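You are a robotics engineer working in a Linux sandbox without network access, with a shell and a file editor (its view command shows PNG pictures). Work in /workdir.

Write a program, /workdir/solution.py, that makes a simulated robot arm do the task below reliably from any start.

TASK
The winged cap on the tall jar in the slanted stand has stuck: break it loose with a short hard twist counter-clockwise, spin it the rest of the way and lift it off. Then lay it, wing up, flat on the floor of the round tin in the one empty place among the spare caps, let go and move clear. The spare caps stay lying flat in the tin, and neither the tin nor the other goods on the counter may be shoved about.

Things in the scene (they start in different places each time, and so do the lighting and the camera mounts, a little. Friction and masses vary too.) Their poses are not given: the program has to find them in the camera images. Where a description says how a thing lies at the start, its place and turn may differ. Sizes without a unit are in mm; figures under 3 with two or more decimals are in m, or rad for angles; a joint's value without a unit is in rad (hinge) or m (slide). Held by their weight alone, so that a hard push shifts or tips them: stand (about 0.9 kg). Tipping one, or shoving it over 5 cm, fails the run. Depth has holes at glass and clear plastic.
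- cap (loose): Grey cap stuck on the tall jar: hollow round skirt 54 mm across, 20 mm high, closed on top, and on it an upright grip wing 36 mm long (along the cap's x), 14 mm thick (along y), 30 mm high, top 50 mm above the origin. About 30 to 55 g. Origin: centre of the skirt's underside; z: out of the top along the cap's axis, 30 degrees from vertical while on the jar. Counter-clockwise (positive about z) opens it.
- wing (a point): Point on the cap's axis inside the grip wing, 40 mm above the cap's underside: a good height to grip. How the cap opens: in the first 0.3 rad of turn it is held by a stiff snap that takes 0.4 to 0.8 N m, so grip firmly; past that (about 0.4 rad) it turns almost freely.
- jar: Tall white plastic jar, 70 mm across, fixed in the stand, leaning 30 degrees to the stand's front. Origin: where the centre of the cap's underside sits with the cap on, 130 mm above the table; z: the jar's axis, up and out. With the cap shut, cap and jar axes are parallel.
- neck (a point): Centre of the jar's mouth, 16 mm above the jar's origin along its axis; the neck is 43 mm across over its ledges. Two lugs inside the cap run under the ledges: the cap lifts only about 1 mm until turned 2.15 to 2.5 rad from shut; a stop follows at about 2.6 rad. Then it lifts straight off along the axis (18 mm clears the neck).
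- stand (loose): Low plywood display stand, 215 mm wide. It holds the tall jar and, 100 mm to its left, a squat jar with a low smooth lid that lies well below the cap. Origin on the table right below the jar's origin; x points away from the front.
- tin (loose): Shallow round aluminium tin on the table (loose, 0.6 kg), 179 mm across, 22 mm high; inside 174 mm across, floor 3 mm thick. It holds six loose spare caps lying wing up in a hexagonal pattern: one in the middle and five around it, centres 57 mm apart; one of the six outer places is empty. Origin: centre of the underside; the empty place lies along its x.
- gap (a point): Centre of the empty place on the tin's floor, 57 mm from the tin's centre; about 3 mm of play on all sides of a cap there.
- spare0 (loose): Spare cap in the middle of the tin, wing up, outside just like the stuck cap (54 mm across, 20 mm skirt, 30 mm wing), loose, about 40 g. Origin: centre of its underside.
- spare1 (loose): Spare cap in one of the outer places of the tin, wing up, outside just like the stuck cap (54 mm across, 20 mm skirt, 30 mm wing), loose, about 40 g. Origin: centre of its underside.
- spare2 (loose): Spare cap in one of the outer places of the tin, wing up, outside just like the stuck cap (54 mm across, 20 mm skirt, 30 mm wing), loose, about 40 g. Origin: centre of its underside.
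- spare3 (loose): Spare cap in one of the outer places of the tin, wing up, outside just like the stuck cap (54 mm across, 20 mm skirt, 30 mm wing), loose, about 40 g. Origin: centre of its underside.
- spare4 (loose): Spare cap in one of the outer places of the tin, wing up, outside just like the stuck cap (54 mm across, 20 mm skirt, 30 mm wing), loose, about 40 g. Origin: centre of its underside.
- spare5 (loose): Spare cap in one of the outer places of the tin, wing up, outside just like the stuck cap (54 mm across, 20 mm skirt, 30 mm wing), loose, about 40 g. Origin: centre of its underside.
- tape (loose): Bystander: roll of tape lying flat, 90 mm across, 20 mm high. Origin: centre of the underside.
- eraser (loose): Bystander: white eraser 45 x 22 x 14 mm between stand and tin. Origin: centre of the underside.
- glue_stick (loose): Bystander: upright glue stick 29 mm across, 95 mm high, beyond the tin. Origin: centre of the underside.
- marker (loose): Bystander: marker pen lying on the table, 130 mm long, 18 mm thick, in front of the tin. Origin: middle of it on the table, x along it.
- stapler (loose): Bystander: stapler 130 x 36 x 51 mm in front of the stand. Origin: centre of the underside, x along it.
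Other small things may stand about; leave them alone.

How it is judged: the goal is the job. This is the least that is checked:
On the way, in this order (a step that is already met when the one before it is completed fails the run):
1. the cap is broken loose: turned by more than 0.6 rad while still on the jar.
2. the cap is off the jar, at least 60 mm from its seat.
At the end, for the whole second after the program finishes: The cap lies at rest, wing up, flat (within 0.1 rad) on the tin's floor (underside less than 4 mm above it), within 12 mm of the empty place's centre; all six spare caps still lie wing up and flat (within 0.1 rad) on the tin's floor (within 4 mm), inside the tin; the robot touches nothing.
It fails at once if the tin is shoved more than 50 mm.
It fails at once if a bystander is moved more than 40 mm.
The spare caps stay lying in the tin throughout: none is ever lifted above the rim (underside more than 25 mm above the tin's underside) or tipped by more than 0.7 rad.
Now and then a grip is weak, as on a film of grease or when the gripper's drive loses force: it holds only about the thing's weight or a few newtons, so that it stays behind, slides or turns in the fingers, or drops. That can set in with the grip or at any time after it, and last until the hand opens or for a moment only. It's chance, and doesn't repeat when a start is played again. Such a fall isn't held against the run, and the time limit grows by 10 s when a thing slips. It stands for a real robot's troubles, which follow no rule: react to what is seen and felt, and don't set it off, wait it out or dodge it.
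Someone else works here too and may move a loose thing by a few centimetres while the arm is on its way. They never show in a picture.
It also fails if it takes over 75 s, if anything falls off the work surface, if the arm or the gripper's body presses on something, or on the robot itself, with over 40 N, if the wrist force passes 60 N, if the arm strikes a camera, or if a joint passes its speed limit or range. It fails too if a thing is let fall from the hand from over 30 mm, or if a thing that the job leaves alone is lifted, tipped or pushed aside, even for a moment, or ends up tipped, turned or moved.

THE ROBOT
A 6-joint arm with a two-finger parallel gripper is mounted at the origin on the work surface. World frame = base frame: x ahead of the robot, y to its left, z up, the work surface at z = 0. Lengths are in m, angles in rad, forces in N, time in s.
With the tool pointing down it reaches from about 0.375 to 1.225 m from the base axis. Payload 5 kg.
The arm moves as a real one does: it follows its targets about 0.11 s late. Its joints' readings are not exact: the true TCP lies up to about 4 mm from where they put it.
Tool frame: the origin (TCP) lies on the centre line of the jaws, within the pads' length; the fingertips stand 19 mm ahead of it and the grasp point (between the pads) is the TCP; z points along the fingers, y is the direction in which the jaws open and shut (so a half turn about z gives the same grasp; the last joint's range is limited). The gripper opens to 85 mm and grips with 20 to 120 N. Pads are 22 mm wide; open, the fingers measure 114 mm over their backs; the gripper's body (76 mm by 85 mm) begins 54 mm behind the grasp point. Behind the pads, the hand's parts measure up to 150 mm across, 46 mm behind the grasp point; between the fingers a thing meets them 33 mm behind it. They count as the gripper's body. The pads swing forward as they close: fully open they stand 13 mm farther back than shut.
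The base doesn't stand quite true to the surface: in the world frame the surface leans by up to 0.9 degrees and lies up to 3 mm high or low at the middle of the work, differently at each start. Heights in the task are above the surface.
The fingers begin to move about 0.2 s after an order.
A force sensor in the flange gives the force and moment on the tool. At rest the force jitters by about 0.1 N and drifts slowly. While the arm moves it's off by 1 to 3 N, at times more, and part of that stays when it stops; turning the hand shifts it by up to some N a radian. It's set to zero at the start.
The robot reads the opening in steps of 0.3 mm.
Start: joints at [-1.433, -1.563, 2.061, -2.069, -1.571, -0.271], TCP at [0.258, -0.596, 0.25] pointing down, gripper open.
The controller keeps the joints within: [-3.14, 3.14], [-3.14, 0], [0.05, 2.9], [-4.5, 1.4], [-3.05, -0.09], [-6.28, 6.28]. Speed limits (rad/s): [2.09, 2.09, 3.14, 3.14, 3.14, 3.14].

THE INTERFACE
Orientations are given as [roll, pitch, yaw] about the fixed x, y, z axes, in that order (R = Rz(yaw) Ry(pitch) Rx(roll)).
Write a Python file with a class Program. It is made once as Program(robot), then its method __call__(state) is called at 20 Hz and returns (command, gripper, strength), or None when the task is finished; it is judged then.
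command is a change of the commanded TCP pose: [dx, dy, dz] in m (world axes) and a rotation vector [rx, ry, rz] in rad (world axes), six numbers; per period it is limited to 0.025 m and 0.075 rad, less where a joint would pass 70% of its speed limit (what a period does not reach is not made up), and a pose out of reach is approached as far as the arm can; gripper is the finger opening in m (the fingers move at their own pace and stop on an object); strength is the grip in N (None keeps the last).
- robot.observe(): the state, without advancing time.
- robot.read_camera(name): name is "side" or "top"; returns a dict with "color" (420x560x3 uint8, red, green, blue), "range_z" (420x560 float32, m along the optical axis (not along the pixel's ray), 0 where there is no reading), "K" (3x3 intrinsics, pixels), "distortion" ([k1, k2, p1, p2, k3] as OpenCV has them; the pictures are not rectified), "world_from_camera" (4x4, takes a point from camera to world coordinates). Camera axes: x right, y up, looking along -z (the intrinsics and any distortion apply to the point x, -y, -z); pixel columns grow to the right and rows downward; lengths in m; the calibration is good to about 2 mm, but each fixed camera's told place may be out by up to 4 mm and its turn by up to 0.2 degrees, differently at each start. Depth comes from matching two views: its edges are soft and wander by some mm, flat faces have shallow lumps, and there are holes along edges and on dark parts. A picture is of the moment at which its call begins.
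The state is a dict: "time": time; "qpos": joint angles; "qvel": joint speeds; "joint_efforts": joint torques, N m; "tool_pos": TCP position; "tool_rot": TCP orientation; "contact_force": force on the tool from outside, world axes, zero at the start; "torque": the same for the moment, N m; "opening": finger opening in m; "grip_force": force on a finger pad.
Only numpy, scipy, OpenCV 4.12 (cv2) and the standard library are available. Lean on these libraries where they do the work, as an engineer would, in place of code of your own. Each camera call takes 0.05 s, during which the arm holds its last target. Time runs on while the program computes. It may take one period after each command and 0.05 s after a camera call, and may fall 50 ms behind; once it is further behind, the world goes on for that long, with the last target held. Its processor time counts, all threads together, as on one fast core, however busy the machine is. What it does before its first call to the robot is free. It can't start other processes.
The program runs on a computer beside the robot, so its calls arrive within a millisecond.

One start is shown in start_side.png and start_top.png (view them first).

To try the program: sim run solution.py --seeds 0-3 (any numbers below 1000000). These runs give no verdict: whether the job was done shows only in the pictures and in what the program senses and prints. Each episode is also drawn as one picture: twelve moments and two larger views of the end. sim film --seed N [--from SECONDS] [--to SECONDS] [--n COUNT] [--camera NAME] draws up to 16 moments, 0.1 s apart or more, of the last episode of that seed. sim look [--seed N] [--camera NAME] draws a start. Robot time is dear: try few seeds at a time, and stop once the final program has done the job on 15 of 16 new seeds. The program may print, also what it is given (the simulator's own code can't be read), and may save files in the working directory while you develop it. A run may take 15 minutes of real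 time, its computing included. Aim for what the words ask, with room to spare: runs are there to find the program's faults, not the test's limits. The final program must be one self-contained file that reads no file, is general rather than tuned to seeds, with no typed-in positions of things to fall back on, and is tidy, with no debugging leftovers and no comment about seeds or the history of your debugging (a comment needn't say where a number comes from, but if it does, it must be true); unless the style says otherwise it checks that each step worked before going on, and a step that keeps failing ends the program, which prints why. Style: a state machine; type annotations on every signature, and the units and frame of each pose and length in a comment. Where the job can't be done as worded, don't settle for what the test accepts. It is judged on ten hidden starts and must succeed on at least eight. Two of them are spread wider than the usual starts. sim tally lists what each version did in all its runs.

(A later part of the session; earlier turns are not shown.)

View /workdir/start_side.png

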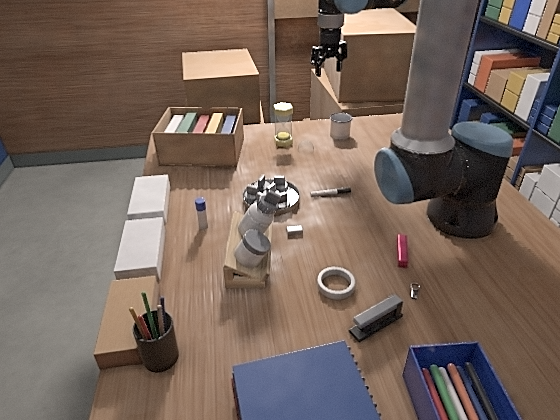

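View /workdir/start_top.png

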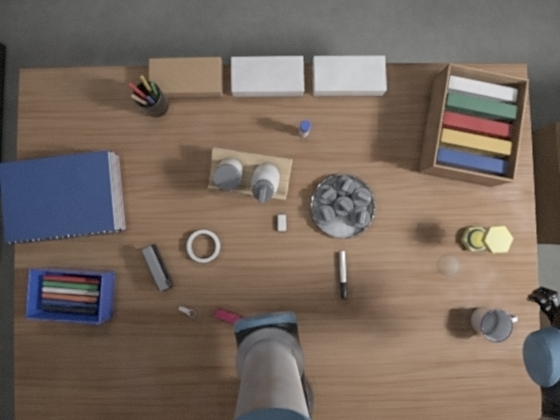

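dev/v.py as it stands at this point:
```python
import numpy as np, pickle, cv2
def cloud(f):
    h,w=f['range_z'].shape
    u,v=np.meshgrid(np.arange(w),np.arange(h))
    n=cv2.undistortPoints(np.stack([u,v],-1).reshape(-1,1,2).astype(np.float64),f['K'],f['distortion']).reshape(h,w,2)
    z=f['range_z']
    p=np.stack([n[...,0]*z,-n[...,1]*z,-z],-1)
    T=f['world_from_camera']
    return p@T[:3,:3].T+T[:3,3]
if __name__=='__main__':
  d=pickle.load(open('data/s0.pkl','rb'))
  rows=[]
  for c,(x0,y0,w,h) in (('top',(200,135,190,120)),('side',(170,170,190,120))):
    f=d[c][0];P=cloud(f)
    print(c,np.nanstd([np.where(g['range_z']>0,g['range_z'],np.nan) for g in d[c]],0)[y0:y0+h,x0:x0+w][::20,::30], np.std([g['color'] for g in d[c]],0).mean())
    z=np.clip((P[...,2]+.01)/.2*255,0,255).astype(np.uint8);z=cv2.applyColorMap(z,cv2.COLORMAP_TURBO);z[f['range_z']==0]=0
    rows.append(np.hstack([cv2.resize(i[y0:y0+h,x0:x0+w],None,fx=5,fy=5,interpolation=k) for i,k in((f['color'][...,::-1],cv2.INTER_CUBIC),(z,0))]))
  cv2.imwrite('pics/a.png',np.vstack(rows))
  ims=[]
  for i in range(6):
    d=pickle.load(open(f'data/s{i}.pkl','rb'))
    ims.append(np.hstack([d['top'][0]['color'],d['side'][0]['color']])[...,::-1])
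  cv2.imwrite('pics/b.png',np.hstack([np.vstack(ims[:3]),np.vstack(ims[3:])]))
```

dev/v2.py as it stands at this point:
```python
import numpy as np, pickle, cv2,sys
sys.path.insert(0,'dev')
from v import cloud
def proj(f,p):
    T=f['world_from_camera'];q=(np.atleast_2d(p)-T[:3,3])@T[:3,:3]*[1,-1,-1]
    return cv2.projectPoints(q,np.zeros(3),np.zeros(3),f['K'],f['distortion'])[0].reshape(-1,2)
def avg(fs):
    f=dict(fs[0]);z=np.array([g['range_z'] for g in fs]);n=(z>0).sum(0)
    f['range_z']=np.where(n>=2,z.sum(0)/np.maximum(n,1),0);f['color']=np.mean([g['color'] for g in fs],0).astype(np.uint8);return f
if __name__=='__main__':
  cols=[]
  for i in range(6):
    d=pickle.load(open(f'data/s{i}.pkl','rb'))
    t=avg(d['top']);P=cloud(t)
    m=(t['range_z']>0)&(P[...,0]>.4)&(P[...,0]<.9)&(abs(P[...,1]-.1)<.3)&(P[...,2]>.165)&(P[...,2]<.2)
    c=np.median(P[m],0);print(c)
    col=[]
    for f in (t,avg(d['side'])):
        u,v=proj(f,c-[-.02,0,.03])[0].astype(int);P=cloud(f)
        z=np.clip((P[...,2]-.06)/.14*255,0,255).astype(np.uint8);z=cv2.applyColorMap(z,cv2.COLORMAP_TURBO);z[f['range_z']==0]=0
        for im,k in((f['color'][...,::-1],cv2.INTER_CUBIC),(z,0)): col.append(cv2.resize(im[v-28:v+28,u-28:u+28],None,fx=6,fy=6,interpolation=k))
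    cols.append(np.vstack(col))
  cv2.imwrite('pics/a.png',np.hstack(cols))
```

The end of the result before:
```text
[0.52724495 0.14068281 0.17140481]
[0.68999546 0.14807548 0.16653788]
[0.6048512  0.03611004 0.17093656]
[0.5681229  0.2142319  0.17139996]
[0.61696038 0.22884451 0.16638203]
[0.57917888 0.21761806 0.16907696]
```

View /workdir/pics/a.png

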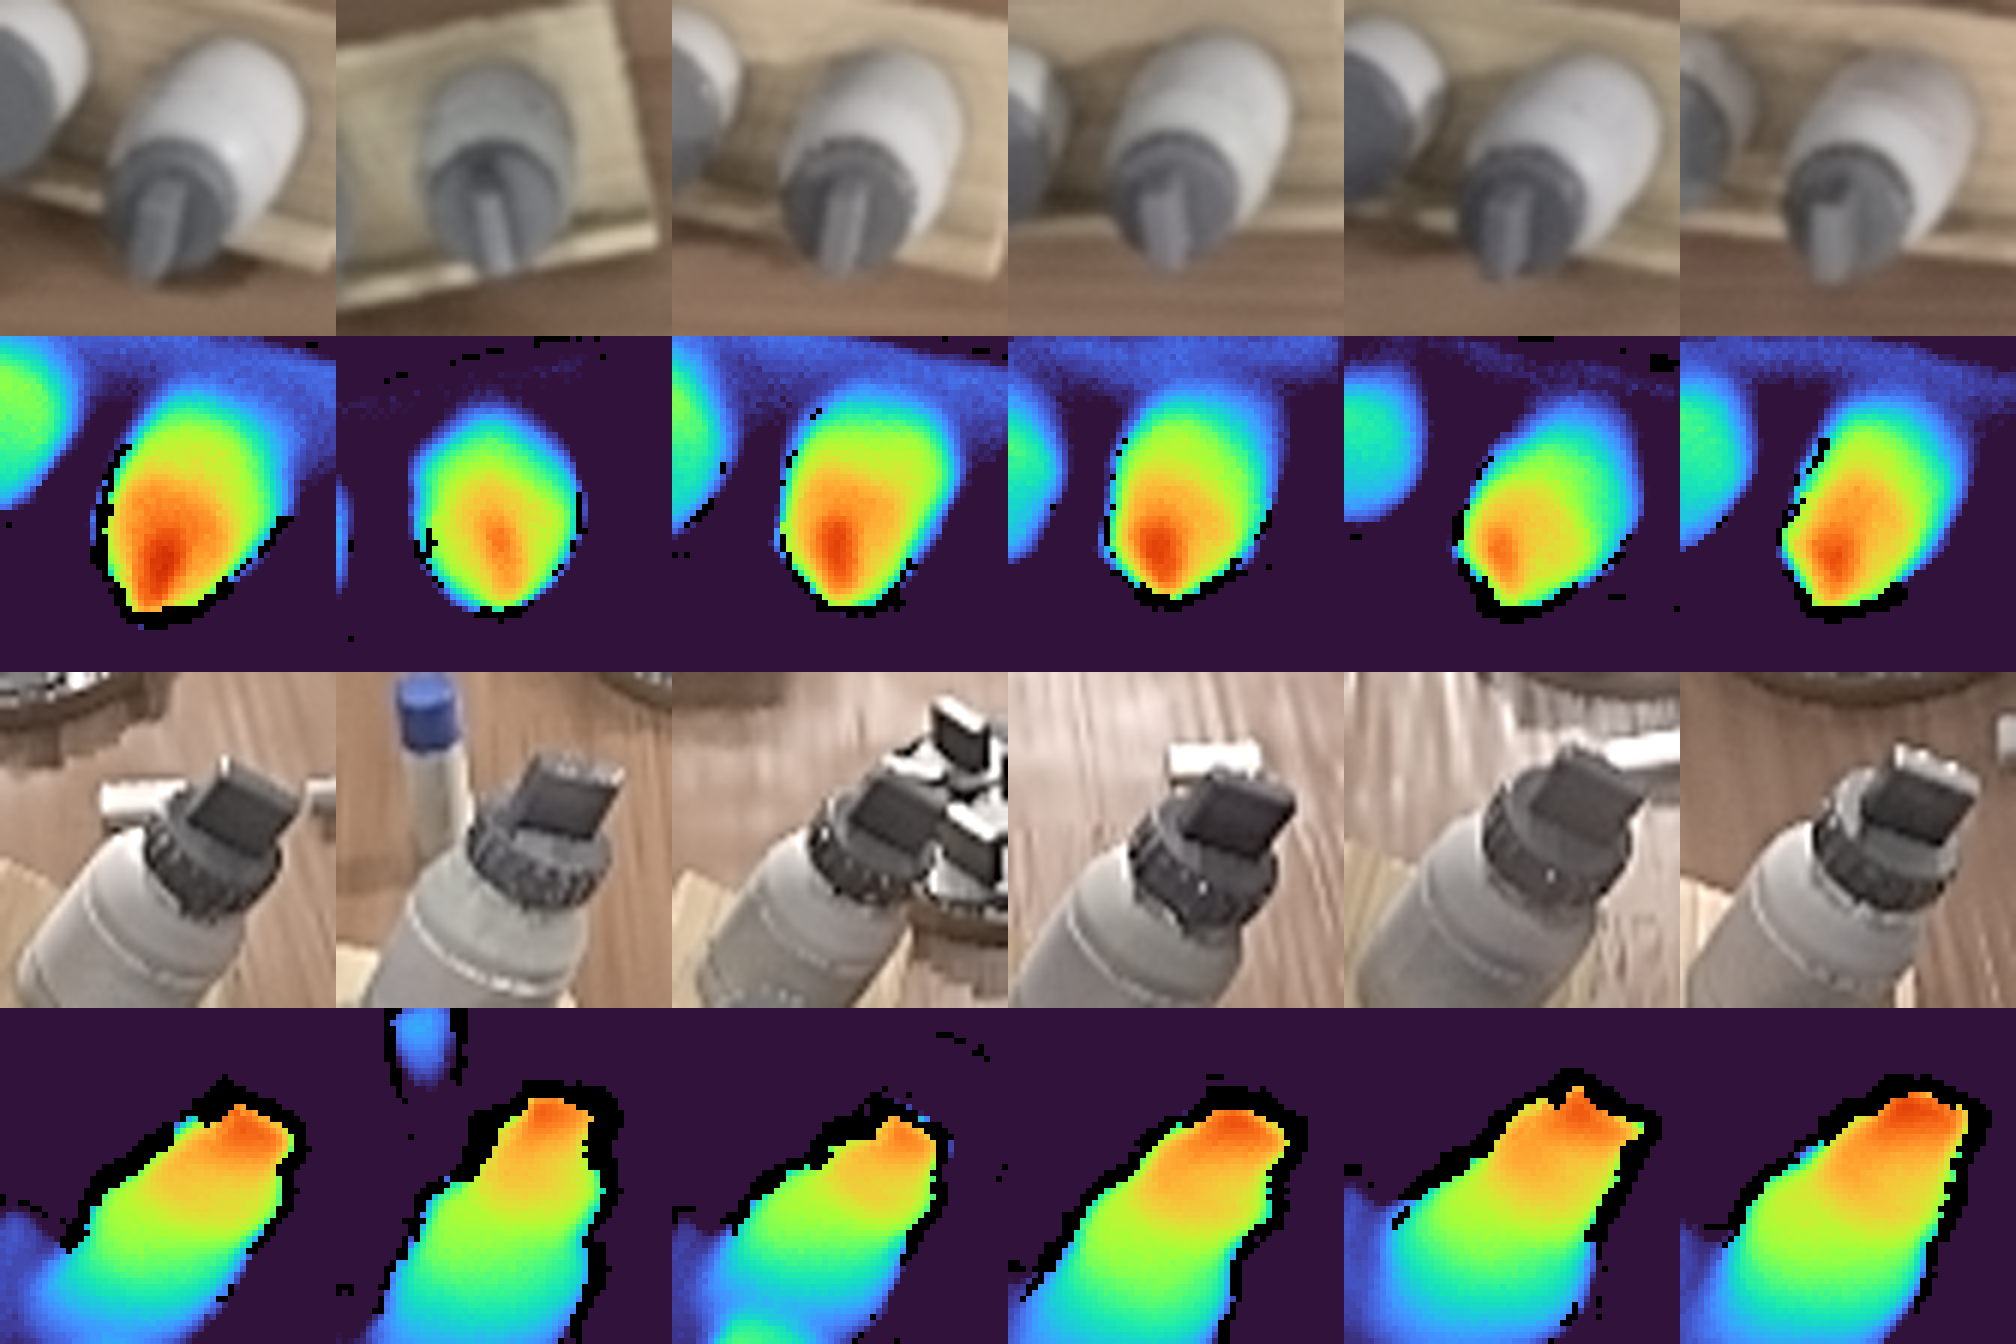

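```bash
cd /workdir; cat > dev/v3.py <<'E'
import numpy as np, pickle, cv2,sys
sys.path.insert(0,'dev')
from v import cloud
from v2 import avg,proj
from scipy.optimize import least_squares
ims=[];big=[]
for i in range(6):
    d=pickle.load(open(f'data/s{i}.pkl','rb'))
    for c in ('side','top'):
        t=avg(d[c]);P=cloud(t)
        m=(t['range_z']>0)&(P[...,0]>.25)&(P[...,0]<.8)&(abs(P[...,1])<.4)&(abs(P[...,2])<.025)
        Q=P[m][::7];A=np.c_[Q[:,0]-.55,Q[:,1],np.ones(len(Q))]
        r=least_squares(lambda p:A@p-Q[:,2],[0,0,0],loss='cauchy',f_scale=.002);print(i,c,r.x.round(4),np.median(abs(r.fun)))
    H=P[...,2]-(P[...,0]-.55)*r.x[0]-P[...,1]*r.x[1]-r.x[2]
    z=cv2.applyColorMap(np.clip((H+.01)/.02*255,0,255).astype(np.uint8),cv2.COLORMAP_TURBO);ims.append(z)
    m=(t['range_z']>0)&(P[...,0]>.4)&(P[...,0]<.9)&(abs(P[...,1]-.1)<.3)&(P[...,2]>.165)&(P[...,2]<.2)
    c=np.median(P[m],0)
    if i in (0,1,3):
      row=[]
      for f in (t,avg(d['side'])):
        u,v=proj(f,c-[-.05,-.04,.09])[0].astype(int)
        row.append(cv2.resize(f['color'][v-55:v+55,u-55:u+55,::-1],None,fx=6,fy=6,interpolation=cv2.INTER_CUBIC))
      big.append(np.vstack(row))
cv2.imwrite('pics/b.png',np.vstack([np.hstack(ims[:3]),np.hstack(ims[3:])]))
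cv2.imwrite('pics/a.png',np.hstack(big))
E
python3 dev/v3.py
```

View /workdir/pics/a.png

View /workdir/pics/b.png

```text
0 side [-0.0033  0.0065 -0.0015] 0.0019156021128691456
0 top [-0.0019  0.0076  0.0067] 0.001766285087145691
1 side [-0.0127 -0.004  -0.0006] 0.0019700064757844126
1 top [-0.013   0.0021 -0.0077] 0.0017975826393499365
2 side [ 0.0058  0.0079 -0.0029] 0.001780589758289898
2 top [0.0025 0.012  0.0043] 0.0016850957276384544
3 side [ 0.0145 -0.001  -0.0019] 0.001915117164968857
3 top [0.0133 0.0012 0.0009] 0.0018517412645380302
4 side [-0.0122 -0.0031  0.0028] 0.0018484310609761748
4 top [-0.009  -0.0021 -0.0079] 0.0018457348629289066
5 side [ 0.0015  0.0121 -0.0003] 0.001940415533454589
5 top [-0.0016  0.0136 -0.0017] 0.0017270354415047425
```

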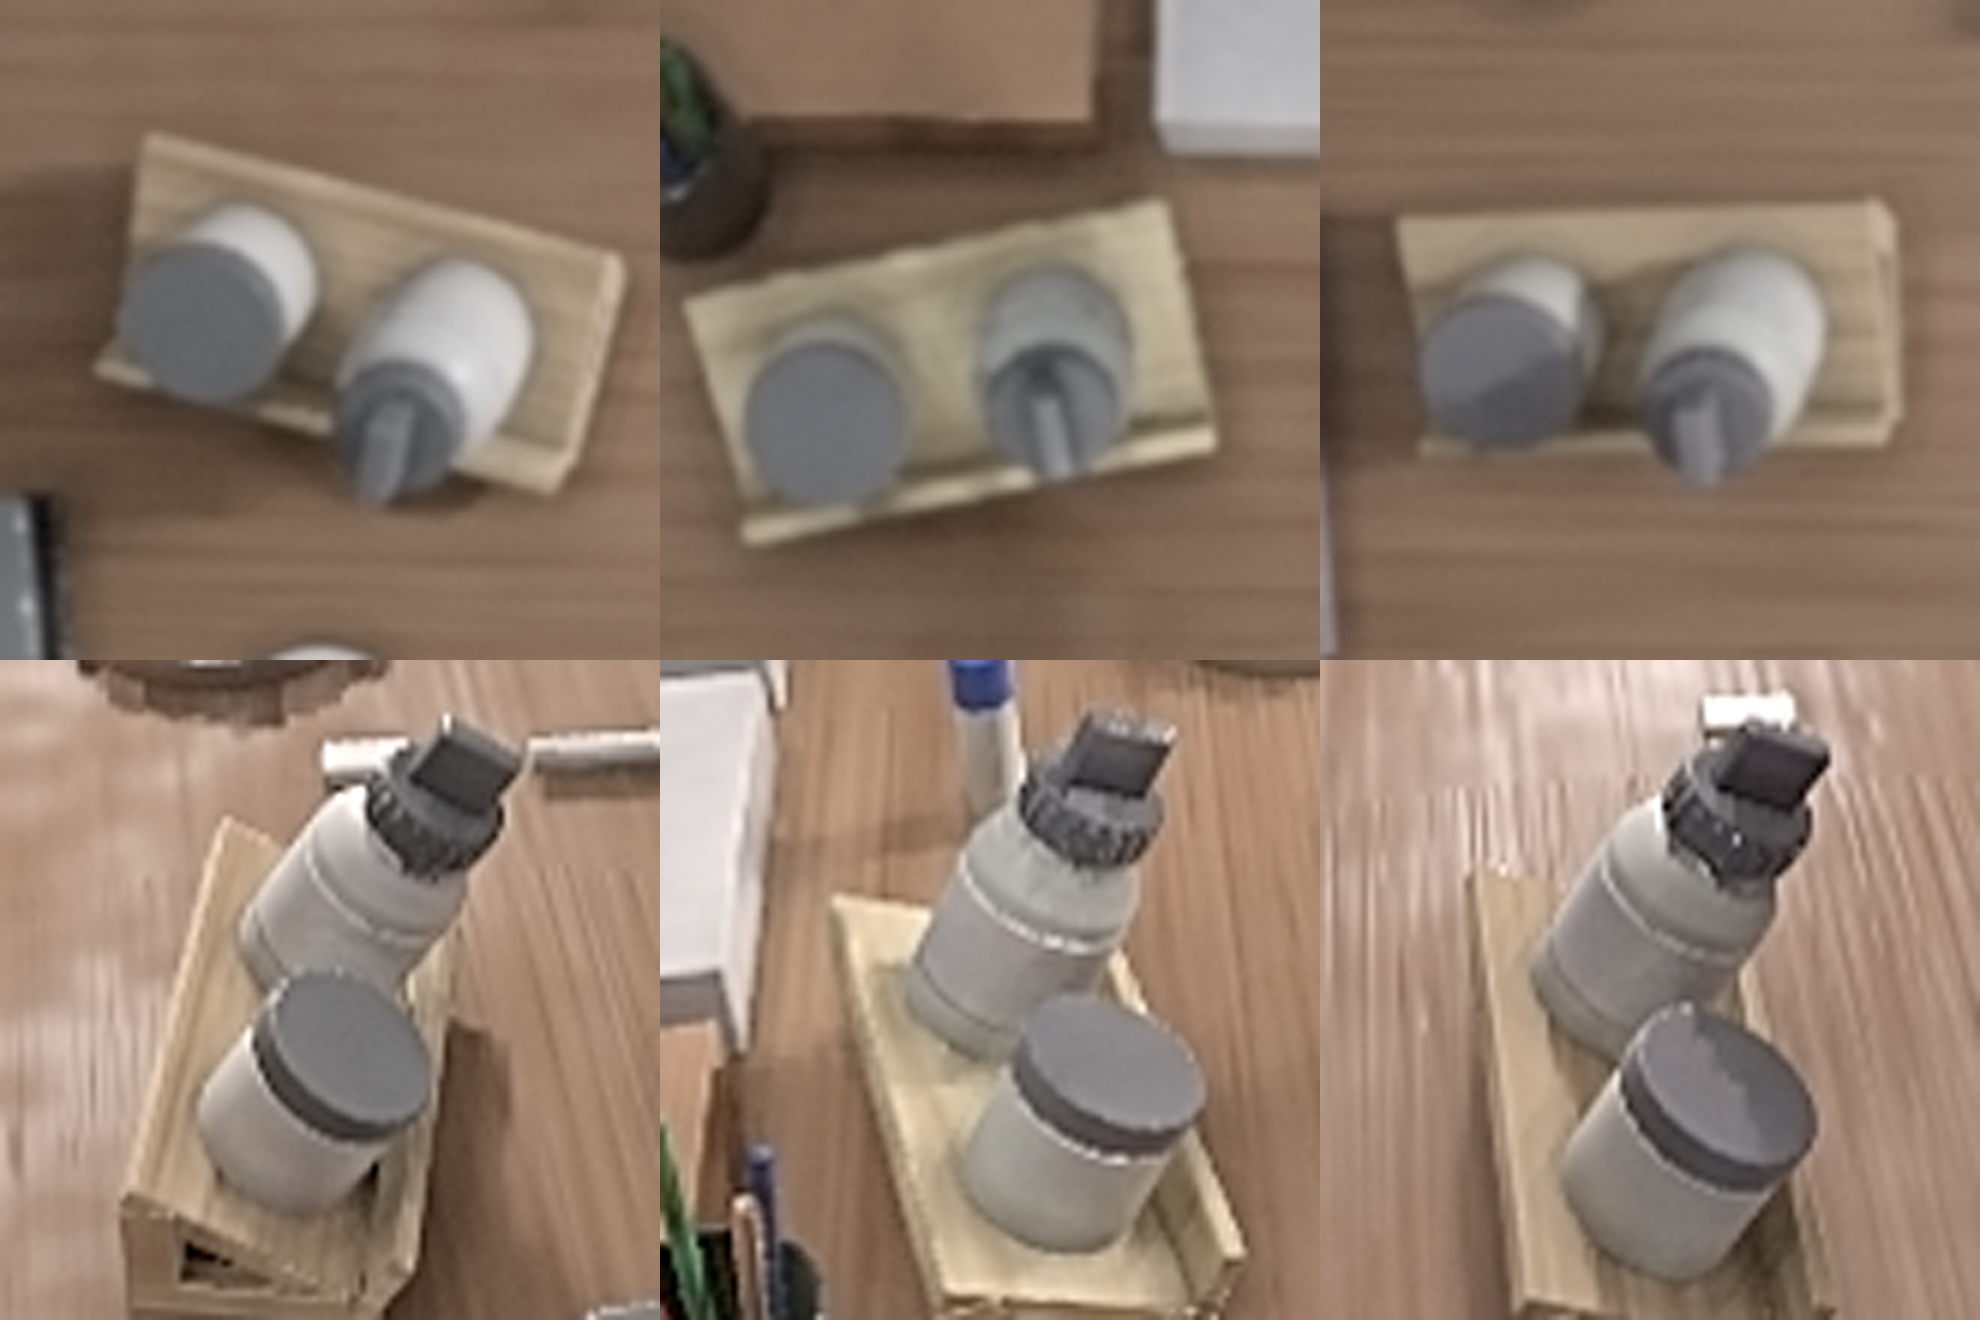

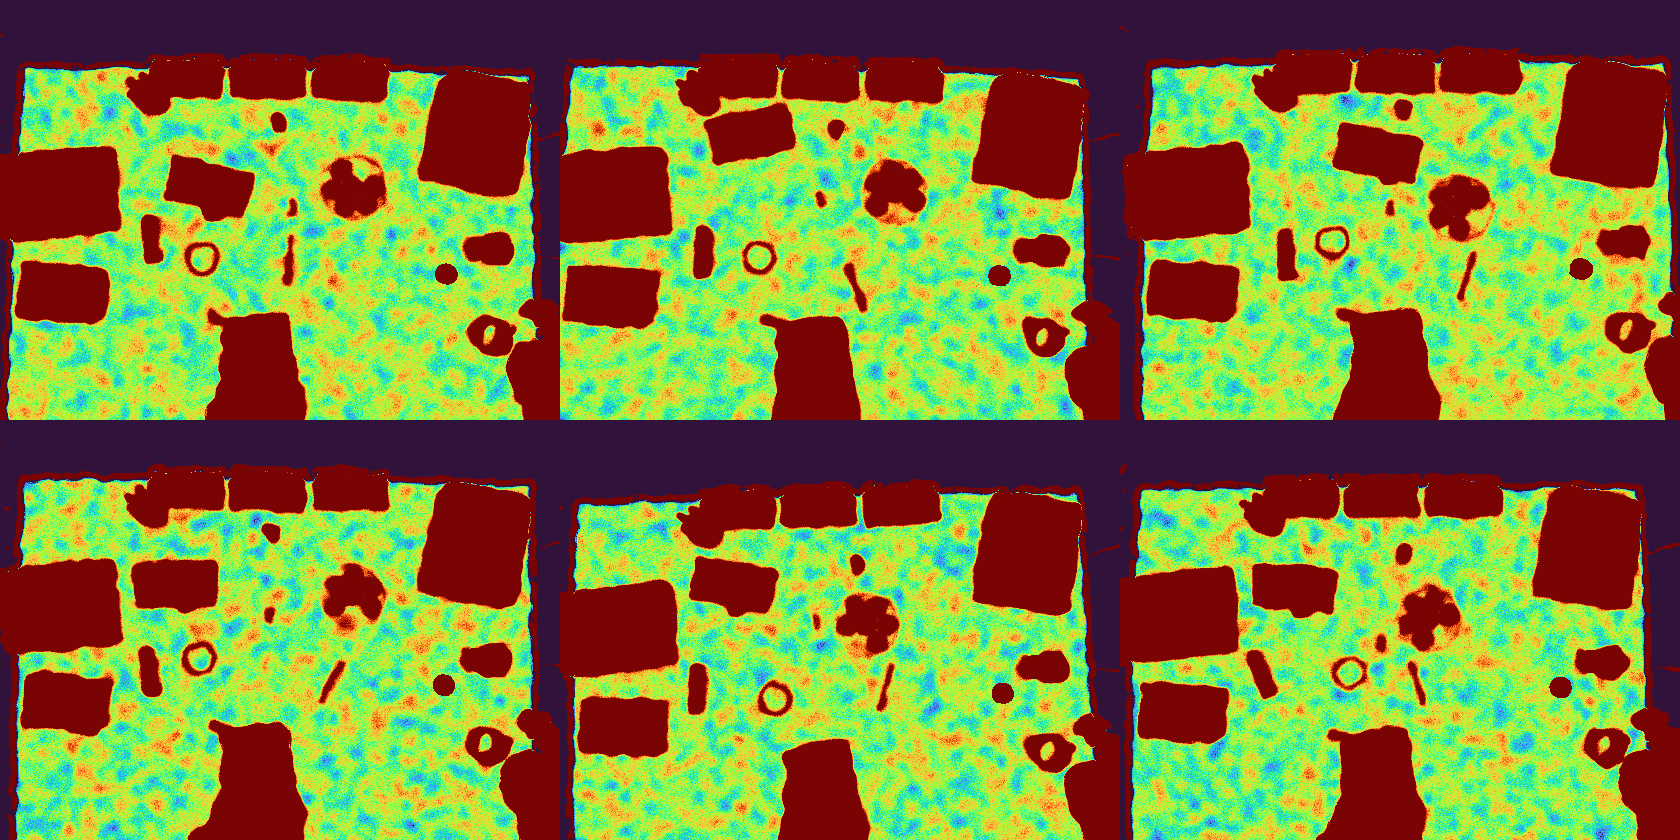

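```bash
cd /workdir; cat > dev/per.py <<'E'
from __future__ import annotations

from dataclasses import dataclass
from enum import Enum, auto
from typing import Any, Callable, Generator, Optional

import cv2
import numpy as np
from scipy import ndimage, optimize
from scipy.spatial.transform import Rotation

Array = np.ndarray

# Sizes of things, m.
CAP_RADIUS, SKIRT_HEIGHT, CAP_HEIGHT = 0.027, 0.020, 0.050
WING_LENGTH, WING_THICKNESS = 0.036, 0.014
JAR_RADIUS, SEAT_HEIGHT, JAR_LEAN = 0.035, 0.130, np.radians(30)
LID_RADIUS, LID_OFFSET, LID_BOTTOM, LID_TOP = 0.036, 0.100, -0.040, -0.028
TIN_RADIUS, TIN_HEIGHT, TIN_FLOOR, PITCH = 0.0895, 0.022, 0.003, 0.057
UP = np.array([0.0, 0.0, 1.0])


def pose(position: Any = (0, 0, 0), rotvec: Any = (0, 0, 0)) -> Array:
    """4x4 pose from a position (m) and a rotation vector (rad), both in the parent frame."""
    result = np.eye(4)
    result[:3, :3] = cv2.Rodrigues(np.asarray(rotvec, float))[0]
    result[:3, 3] = position
    return result


def apply(frame: Array, points: Any) -> Array:
    """Points (m) given in `frame`, expressed in that frame's parent."""
    return np.asarray(points) @ frame[:3, :3].T + frame[:3, 3]


def ring(radius: float, z: float, count: int = 36, y: float = 0.0) -> Array:
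    """Points (m) of a level circle around (0, y, z) in a thing's own frame."""
    angle = np.arange(count) * 2 * np.pi / count
    return np.c_[radius * np.cos(angle), y + radius * np.sin(angle), np.full(count, z)]


def rectangle(length: float, width: float, z: float) -> Array:
    """Corners (m) of a level rectangle around (0, 0, z) in a thing's own frame."""
    return np.array([[1, 1, 1], [-1, 1, 1], [-1, -1, 1], [1, -1, 1]]) * [length / 2, width / 2, z]


# Convex solids as vertex lists, m, in the cap's frame and the jar's frame.
SKIRT = np.r_[ring(CAP_RADIUS, 0), ring(CAP_RADIUS, SKIRT_HEIGHT)]
WING_TOP = rectangle(WING_LENGTH, WING_THICKNESS, CAP_HEIGHT)
WING = np.r_[rectangle(WING_LENGTH, WING_THICKNESS, SKIRT_HEIGHT), WING_TOP]
JAR = np.r_[ring(JAR_RADIUS, -0.090), ring(JAR_RADIUS, -0.015)]
LID = np.r_[ring(LID_RADIUS, LID_BOTTOM, y=LID_OFFSET), ring(LID_RADIUS, LID_TOP, y=LID_OFFSET)]
TIN = np.r_[ring(TIN_RADIUS, 0, 72), ring(TIN_RADIUS, TIN_HEIGHT, 72)]


class View:
    """One camera's picture, averaged over several frames."""

    def __init__(self, frames: list[dict[str, Any]]) -> None:
        self.intrinsics, self.distortion = frames[0]["K"], frames[0]["distortion"]
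        self.camera = frames[0]["world_from_camera"] @ np.diag([1.0, -1.0, -1.0, 1.0])  # OpenCV axes, world
        self.colour = np.mean([f["color"] for f in frames], axis=0, dtype=np.float32)
        ranges = np.array([f["range_z"] for f in frames])
        hits = (ranges > 0).sum(axis=0)
        self.depth = np.where(2 * hits >= len(frames), ranges.sum(axis=0) / np.maximum(hits, 1), np.nan)  # m
        log = np.log(self.colour + 20)
        self.tone = np.dstack([log.mean(axis=2), 2 * (log[..., 0] - log[..., 2])])  # brightness, warmth

    def cloud(self, step: int) -> Array:
        """World points (m) of every `step`-th pixel that has a depth."""
        rows, columns = np.nonzero(np.isfinite(self.depth[::step, ::step]))
        pixels = np.c_[columns, rows] * float(step)
        rays = cv2.undistortPoints(pixels[:, None], self.intrinsics, self.distortion)[:, 0]
        depth = self.depth[rows * step, columns * step]
        return apply(self.camera, np.c_[rays * depth[:, None], depth])

    def project(self, points: Array) -> tuple[Array, Array]:
        """Pixels and depths (m) of world points (m)."""
        local = (points - self.camera[:3, 3]) @ self.camera[:3, :3]
        flat = local[..., :2] / local[..., 2:]
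        r2 = (flat**2).sum(axis=-1, keepdims=True)
        k1, k2, _, _, k3 = self.distortion
        flat = flat * (1 + r2 * (k1 + r2 * (k2 + r2 * k3)))
        return flat * np.diag(self.intrinsics)[:2] + self.intrinsics[:2, 2], local[..., 2]

    def sample(self, image: Array, pixels: Array, order: int = 1) -> Array:
        """Values of a one-channel image at pixel positions."""
        return ndimage.map_coordinates(image, [pixels[..., 1], pixels[..., 0]], order=order, mode="nearest")

    def depth_error(self, points: Array) -> Array:
        """How far (m) the seen surface lies behind each world point (m); NaN in holes."""
        pixels, depth = self.project(points)
        return self.sample(self.depth, pixels, order=0) - depth

    def fit_plane(self) -> Array:
        """The work surface as (a, b, c) of z = a x + b y + c, m, world frame."""
        points = self.cloud(4)
        points = points[(np.abs(points[:, 2]) < 0.025) & (np.linalg.norm(points - WORK_MIDDLE, axis=1) < 0.45)]
        design = np.c_[points[:, :2], np.ones(len(points))]
        return optimize.least_squares(lambda p: design @ p - points[:, 2], np.zeros(3), lambda p: design,
                                      loss="cauchy", f_scale=0.002).x

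    def outline(self, solids: list[Array]) -> tuple[Array, Array, Array]:
        """Visible outline of convex solids (world, m; listed back to front): points, image normals, solid index."""
        found, hulls = [], []
        for index in reversed(range(len(solids))):
            pixels = self.project(solids[index])[0].astype(np.float32)
            order = cv2.convexHull(pixels, returnPoints=False)[:, 0]
            loop = np.r_[order, order[0]]
            arc = np.r_[0, np.cumsum(np.linalg.norm(np.diff(pixels[loop], axis=0), axis=1))]
            for at in np.arange(0.5, arc[-1], 1.2):
                i = np.searchsorted(arc, at) - 1
                a, b, share = loop[i], loop[i + 1], (at - arc[i]) / (arc[i + 1] - arc[i])
                along = pixels[b] - pixels[a]
                pixel = tuple(map(float, pixels[a] + share * along))
                if all(cv2.pointPolygonTest(hull, pixel, True) < -1 for hull in hulls):
                    point = (1 - share) * solids[index][a] + share * solids[index][b]
                    found.append([*point, *(np.array([along[1], -along[0]]) / np.linalg.norm(along)), index])
            hulls.append(pixels[order])
        table = np.array(found)
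        return table[:, :3], table[:, 3:5], table[:, 5].astype(int)

    def edge_strength(self, points: Array, normals: Array, reach: float = 0.7) -> Array:
        """Contrast (0 to 1) across an outline at world points (m), `reach` pixels to either side."""
        pixels = self.project(points)[0]
        both = np.stack([pixels + reach * normals, pixels - reach * normals])
        steps = [np.subtract(*self.sample(self.tone[..., c], both)) for c in range(2)]
        contrast = np.hypot(*steps)
        return contrast / (contrast + 0.4)


WORK_MIDDLE = np.array([0.55, 0.0, 0.0])  # m, world: middle of the arm's working area


def minimise(cost: Callable[[Array], float], steps: Any) -> tuple[Array, float]:
    """Local minimum of `cost` near zero and its value; `steps` gives each variable's scale."""
    steps = np.asarray(steps, float)
    simplex = np.r_[np.zeros((1, len(steps))), np.eye(len(steps))]
    best = optimize.minimize(lambda x: cost(x * steps), simplex[0], method="Nelder-Mead",
                             options={"initial_simplex": simplex, "xatol": 0.04, "fatol": 1.0})
    return best.x * steps, best.fun


def slide(step: Array) -> Array:
    """Pose change on the surface from (x, y in m, yaw in rad), in the thing's own frame."""
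    return pose((step[0], step[1], 0), step[2] * UP)


def surface_frame(views: list[View]) -> Array:
    """World pose of a frame lying in the work surface, near the base."""
    planes = np.array([view.fit_plane() for view in views])
    slope = planes[:, :2].mean(axis=0)
    heights = planes[:, :2] @ WORK_MIDDLE[:2] + planes[:, 2]
    height = 0.12 * heights[0] + 0.3 * heights[1]  # the depths are biased by more than the surface is off zero
    return pose((0, 0, height - slope @ WORK_MIDDLE[:2]), (slope[1], -slope[0], 0))


def level(view: View, surface: Array) -> None:
    """Rescale a view's depths so that the work surface it sees lies in `surface` (world pose)."""
    points = apply(np.linalg.inv(surface), view.cloud(5))
    near = (np.abs(points[:, 2]) < 0.02) & (np.linalg.norm(points - WORK_MIDDLE, axis=1) < 0.45)
    view.depth *= 1 + np.median(points[near, 2]) / view.camera[2, 3]


def search(view: View, surface: Array, spots: Array, model: Array) -> tuple[Array, float]:
    """World pose of the upright thing whose `model` (m, own frame) best fits the depths, and the misfit (m).

    The model's first point is tried at every one of the `spots` (m, surface frame), at every yaw.
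    """
    def misfit(points: Array) -> Array:
        return np.fmin(np.abs(view.depth_error(points)), 0.025).mean(axis=-1)

    trials = []
    for yaw in np.arange(36) * np.pi / 18:
        turned = apply(pose(rotvec=yaw * UP), model)
        origins = (spots - turned[0]) * [1, 1, 0]
        costs = misfit(apply(surface, origins[:, None] + turned))
        trials.append((costs.min(), yaw, origins[costs.argmin()]))
    _, yaw, origin = min(trials, key=lambda trial: trial[0])
    rough = surface @ pose(origin, yaw * UP)
    step, cost = minimise(lambda x: misfit(apply(rough @ slide(x), model)), (0.005, 0.005, 0.08))
    return rough @ slide(step), cost


def fit_outline(view: View, frame: Array, solids: list[Array], turn: float = 0.03) -> tuple[Array, float]:
    """Slide `frame` (world pose) until its `solids` (m, own frame) lie on the picture's edges; also the contrast."""
    for reach in (1.6, 0.7):
        points, normals, _ = view.outline([apply(frame, solid) for solid in solids])
        local = apply(np.linalg.inv(frame), points)
        step, cost = minimise(lambda x: -view.edge_strength(apply(frame @ slide(x), local), normals, reach).mean(),
                              np.array([0.002, 0.002, turn]) * reach)
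        frame = frame @ slide(step)
    return frame, -cost


SEAT = pose((0, 0, SEAT_HEIGHT), (0, -JAR_LEAN, 0))  # the jar's frame in the stand's frame
STAND_MODEL = np.r_[apply(SEAT, np.r_[[[0, 0, 0.042]], ring(0.018, SKIRT_HEIGHT, 8),
                                      ring(0.024, LID_TOP, 10, LID_OFFSET), ring(0.010, LID_TOP, 4, LID_OFFSET),
                                      [[JAR_RADIUS, 0, z] for z in (-0.02, -0.035, -0.05, -0.065)]]),
                    [[-0.06, y, 0] for y in (-0.06, 0.05, 0.1)]]


def find_stand(top: View, surface: Array) -> tuple[Array, float]:
    points = apply(np.linalg.inv(surface), top.cloud(2))
    spots = points[(np.abs(points[:, 2] - 0.168) < 0.018) & (np.linalg.norm(points - WORK_MIDDLE, axis=1) < 0.5)]
    return search(top, surface, spots, STAND_MODEL)
E
cat > dev/t1.py <<'E'
import sys,pickle,time
sys.path.insert(0,'dev')
from per import *
import per
def draw(v,solids,c,R=45,S=5):
    u=v.project(c)[0].astype(int)
    im=cv2.resize(v.colour[u[1]-R:u[1]+R,u[0]-R:u[0]+R,::-1].astype(np.uint8),None,fx=S,fy=S,interpolation=cv2.INTER_CUBIC)
    for p in v.project(v.outline(solids)[0])[0]:
        cv2.circle(im,tuple(np.round((p-u+R+.5)*S-.5).astype(int).tolist()),1,(0,255,0),-1)
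    return im
if __name__=='__main__':
  cols=[];D=[]
  for i in range(6):
    d=pickle.load(open(f'data/s{i}.pkl','rb'));t0=time.process_time()
    V=[View(d['top']),View(d['side'])];S=surface_frame(V)
    for v in V: level(v,S)
    t1=time.process_time()
    F,c=find_stand(V[0],S);t2=time.process_time()
    f=lambda F:np.r_[F[:2,3]*1e3,np.arctan2(F[1,0],F[0,0])].round(3)
    print(i,f(F),c,t1-t0,t2-t1);col=[]
    for v in V:
        G,c=fit_outline(v,F,[apply(SEAT,s) for s in (JAR,SKIRT,WING)]);
        def cost(x):
            L=np.r_[ring(.036+x[0],-.04+x[1],y=.1),ring(.036+x[0],-.028+x[2],y=.1)]
            p,n,_=v.outline([apply(G@slide([0,0,x[3]])@SEAT,L)]);return -v.edge_strength(p,n).mean()
        best=min((minimise(lambda x:cost(x+[0,a,a,0]),[.002,.003,.003,.03])+(a,) for a in(-.008,0,.008)),key=lambda r:r[1])
        print('  ',f(G),round(c,3),(best[0]+[.036,-.04+best[2],-.028+best[2],0]).round(4),best[1])
        col.append(draw(v,[apply(G@SEAT,s) for s in (JAR,SKIRT,WING,LID)],apply(G,[0.02,.04,.1]),38,8))
    cols.append(np.vstack(col))
  cv2.imwrite('pics/a.png',np.hstack(cols[:3]))
E
python3 dev/t1.py
```

View /workdir/pics/a.png

```text
0 [ 5.34854e+02  1.41964e+02 -3.12000e-01] 0.0026428594975195256 0.03654005800000004 0.018862633999999878
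   [ 5.37342e+02  1.42075e+02 -2.62000e-01] 0.334 [ 0.0364 -0.0301 -0.0214 -0.0315] -0.36851227283477783
   [ 5.37716e+02  1.41679e+02 -3.38000e-01] 0.378 [ 0.0323 -0.0464 -0.0281  0.0922] -0.4283296763896942
1 [7.00091e+02 1.53154e+02 1.99000e-01] 0.0025309229269200096 0.041267931999999785 0.01902639500000003
   [6.98820e+02 1.54241e+02 2.64000e-01] 0.261 [ 0.0341 -0.0335  0.0153 -0.0855] -0.30778956413269043
   [7.02170e+02 1.51755e+02 3.00000e-01] 0.368 [ 0.0342 -0.0436 -0.0273 -0.0704] -0.43373358249664307
2 [ 6.1767e+02  3.4620e+01 -2.6200e-01] 0.0024402264610811518 0.03221171499999986 0.01822193400000005
   [ 6.17557e+02  3.32460e+01 -1.93000e-01] 0.296 [ 0.0345 -0.0359 -0.0226 -0.0455] -0.29444408416748047
   [ 6.18091e+02  3.53820e+01 -2.00000e-01] 0.394 [ 0.0355 -0.0429 -0.03   -0.0132] -0.44776931405067444
3 [ 5.83543e+02  2.17803e+02 -1.00000e-02] 0.0024865944778986516 0.028140462000000088 0.018711724000000096
   [5.85281e+02 2.16850e+02 3.80000e-02] 0.307 [ 0.036  -0.0306 -0.0389 -0.0119] -0.308048278093338
   [5.88383e+02 2.19566e+02 4.00000e-02] 0.365 [ 0.036  -0.0434 -0.0312  0.0025] -0.4830992519855499
4 [ 6.23163e+02  2.22406e+02 -2.74000e-01] 0.0037735943588570464 0.028354842000000602 0.01821254399999983
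   [ 6.24679e+02  2.26000e+02 -2.16000e-01] 0.312 [ 0.0347 -0.0414 -0.0291 -0.0145] -0.3393448293209076
   [ 6.26185e+02  2.23263e+02 -3.06000e-01] 0.31 [ 0.0335 -0.0471 -0.0302  0.1041] -0.41098830103874207
5 [ 5.90500e+02  2.20582e+02 -1.88000e-01] 0.0026232502805649816 0.029596522999999486 0.019246715000000414
   [ 5.89381e+02  2.20487e+02 -1.10000e-01] 0.305 [ 0.0342 -0.0493 -0.0279  0.0114] -0.32471269369125366
   [ 5.91082e+02  2.20192e+02 -1.13000e-01] 0.417 [ 0.0348 -0.0438 -0.0295  0.0017] -0.43735471367836
```

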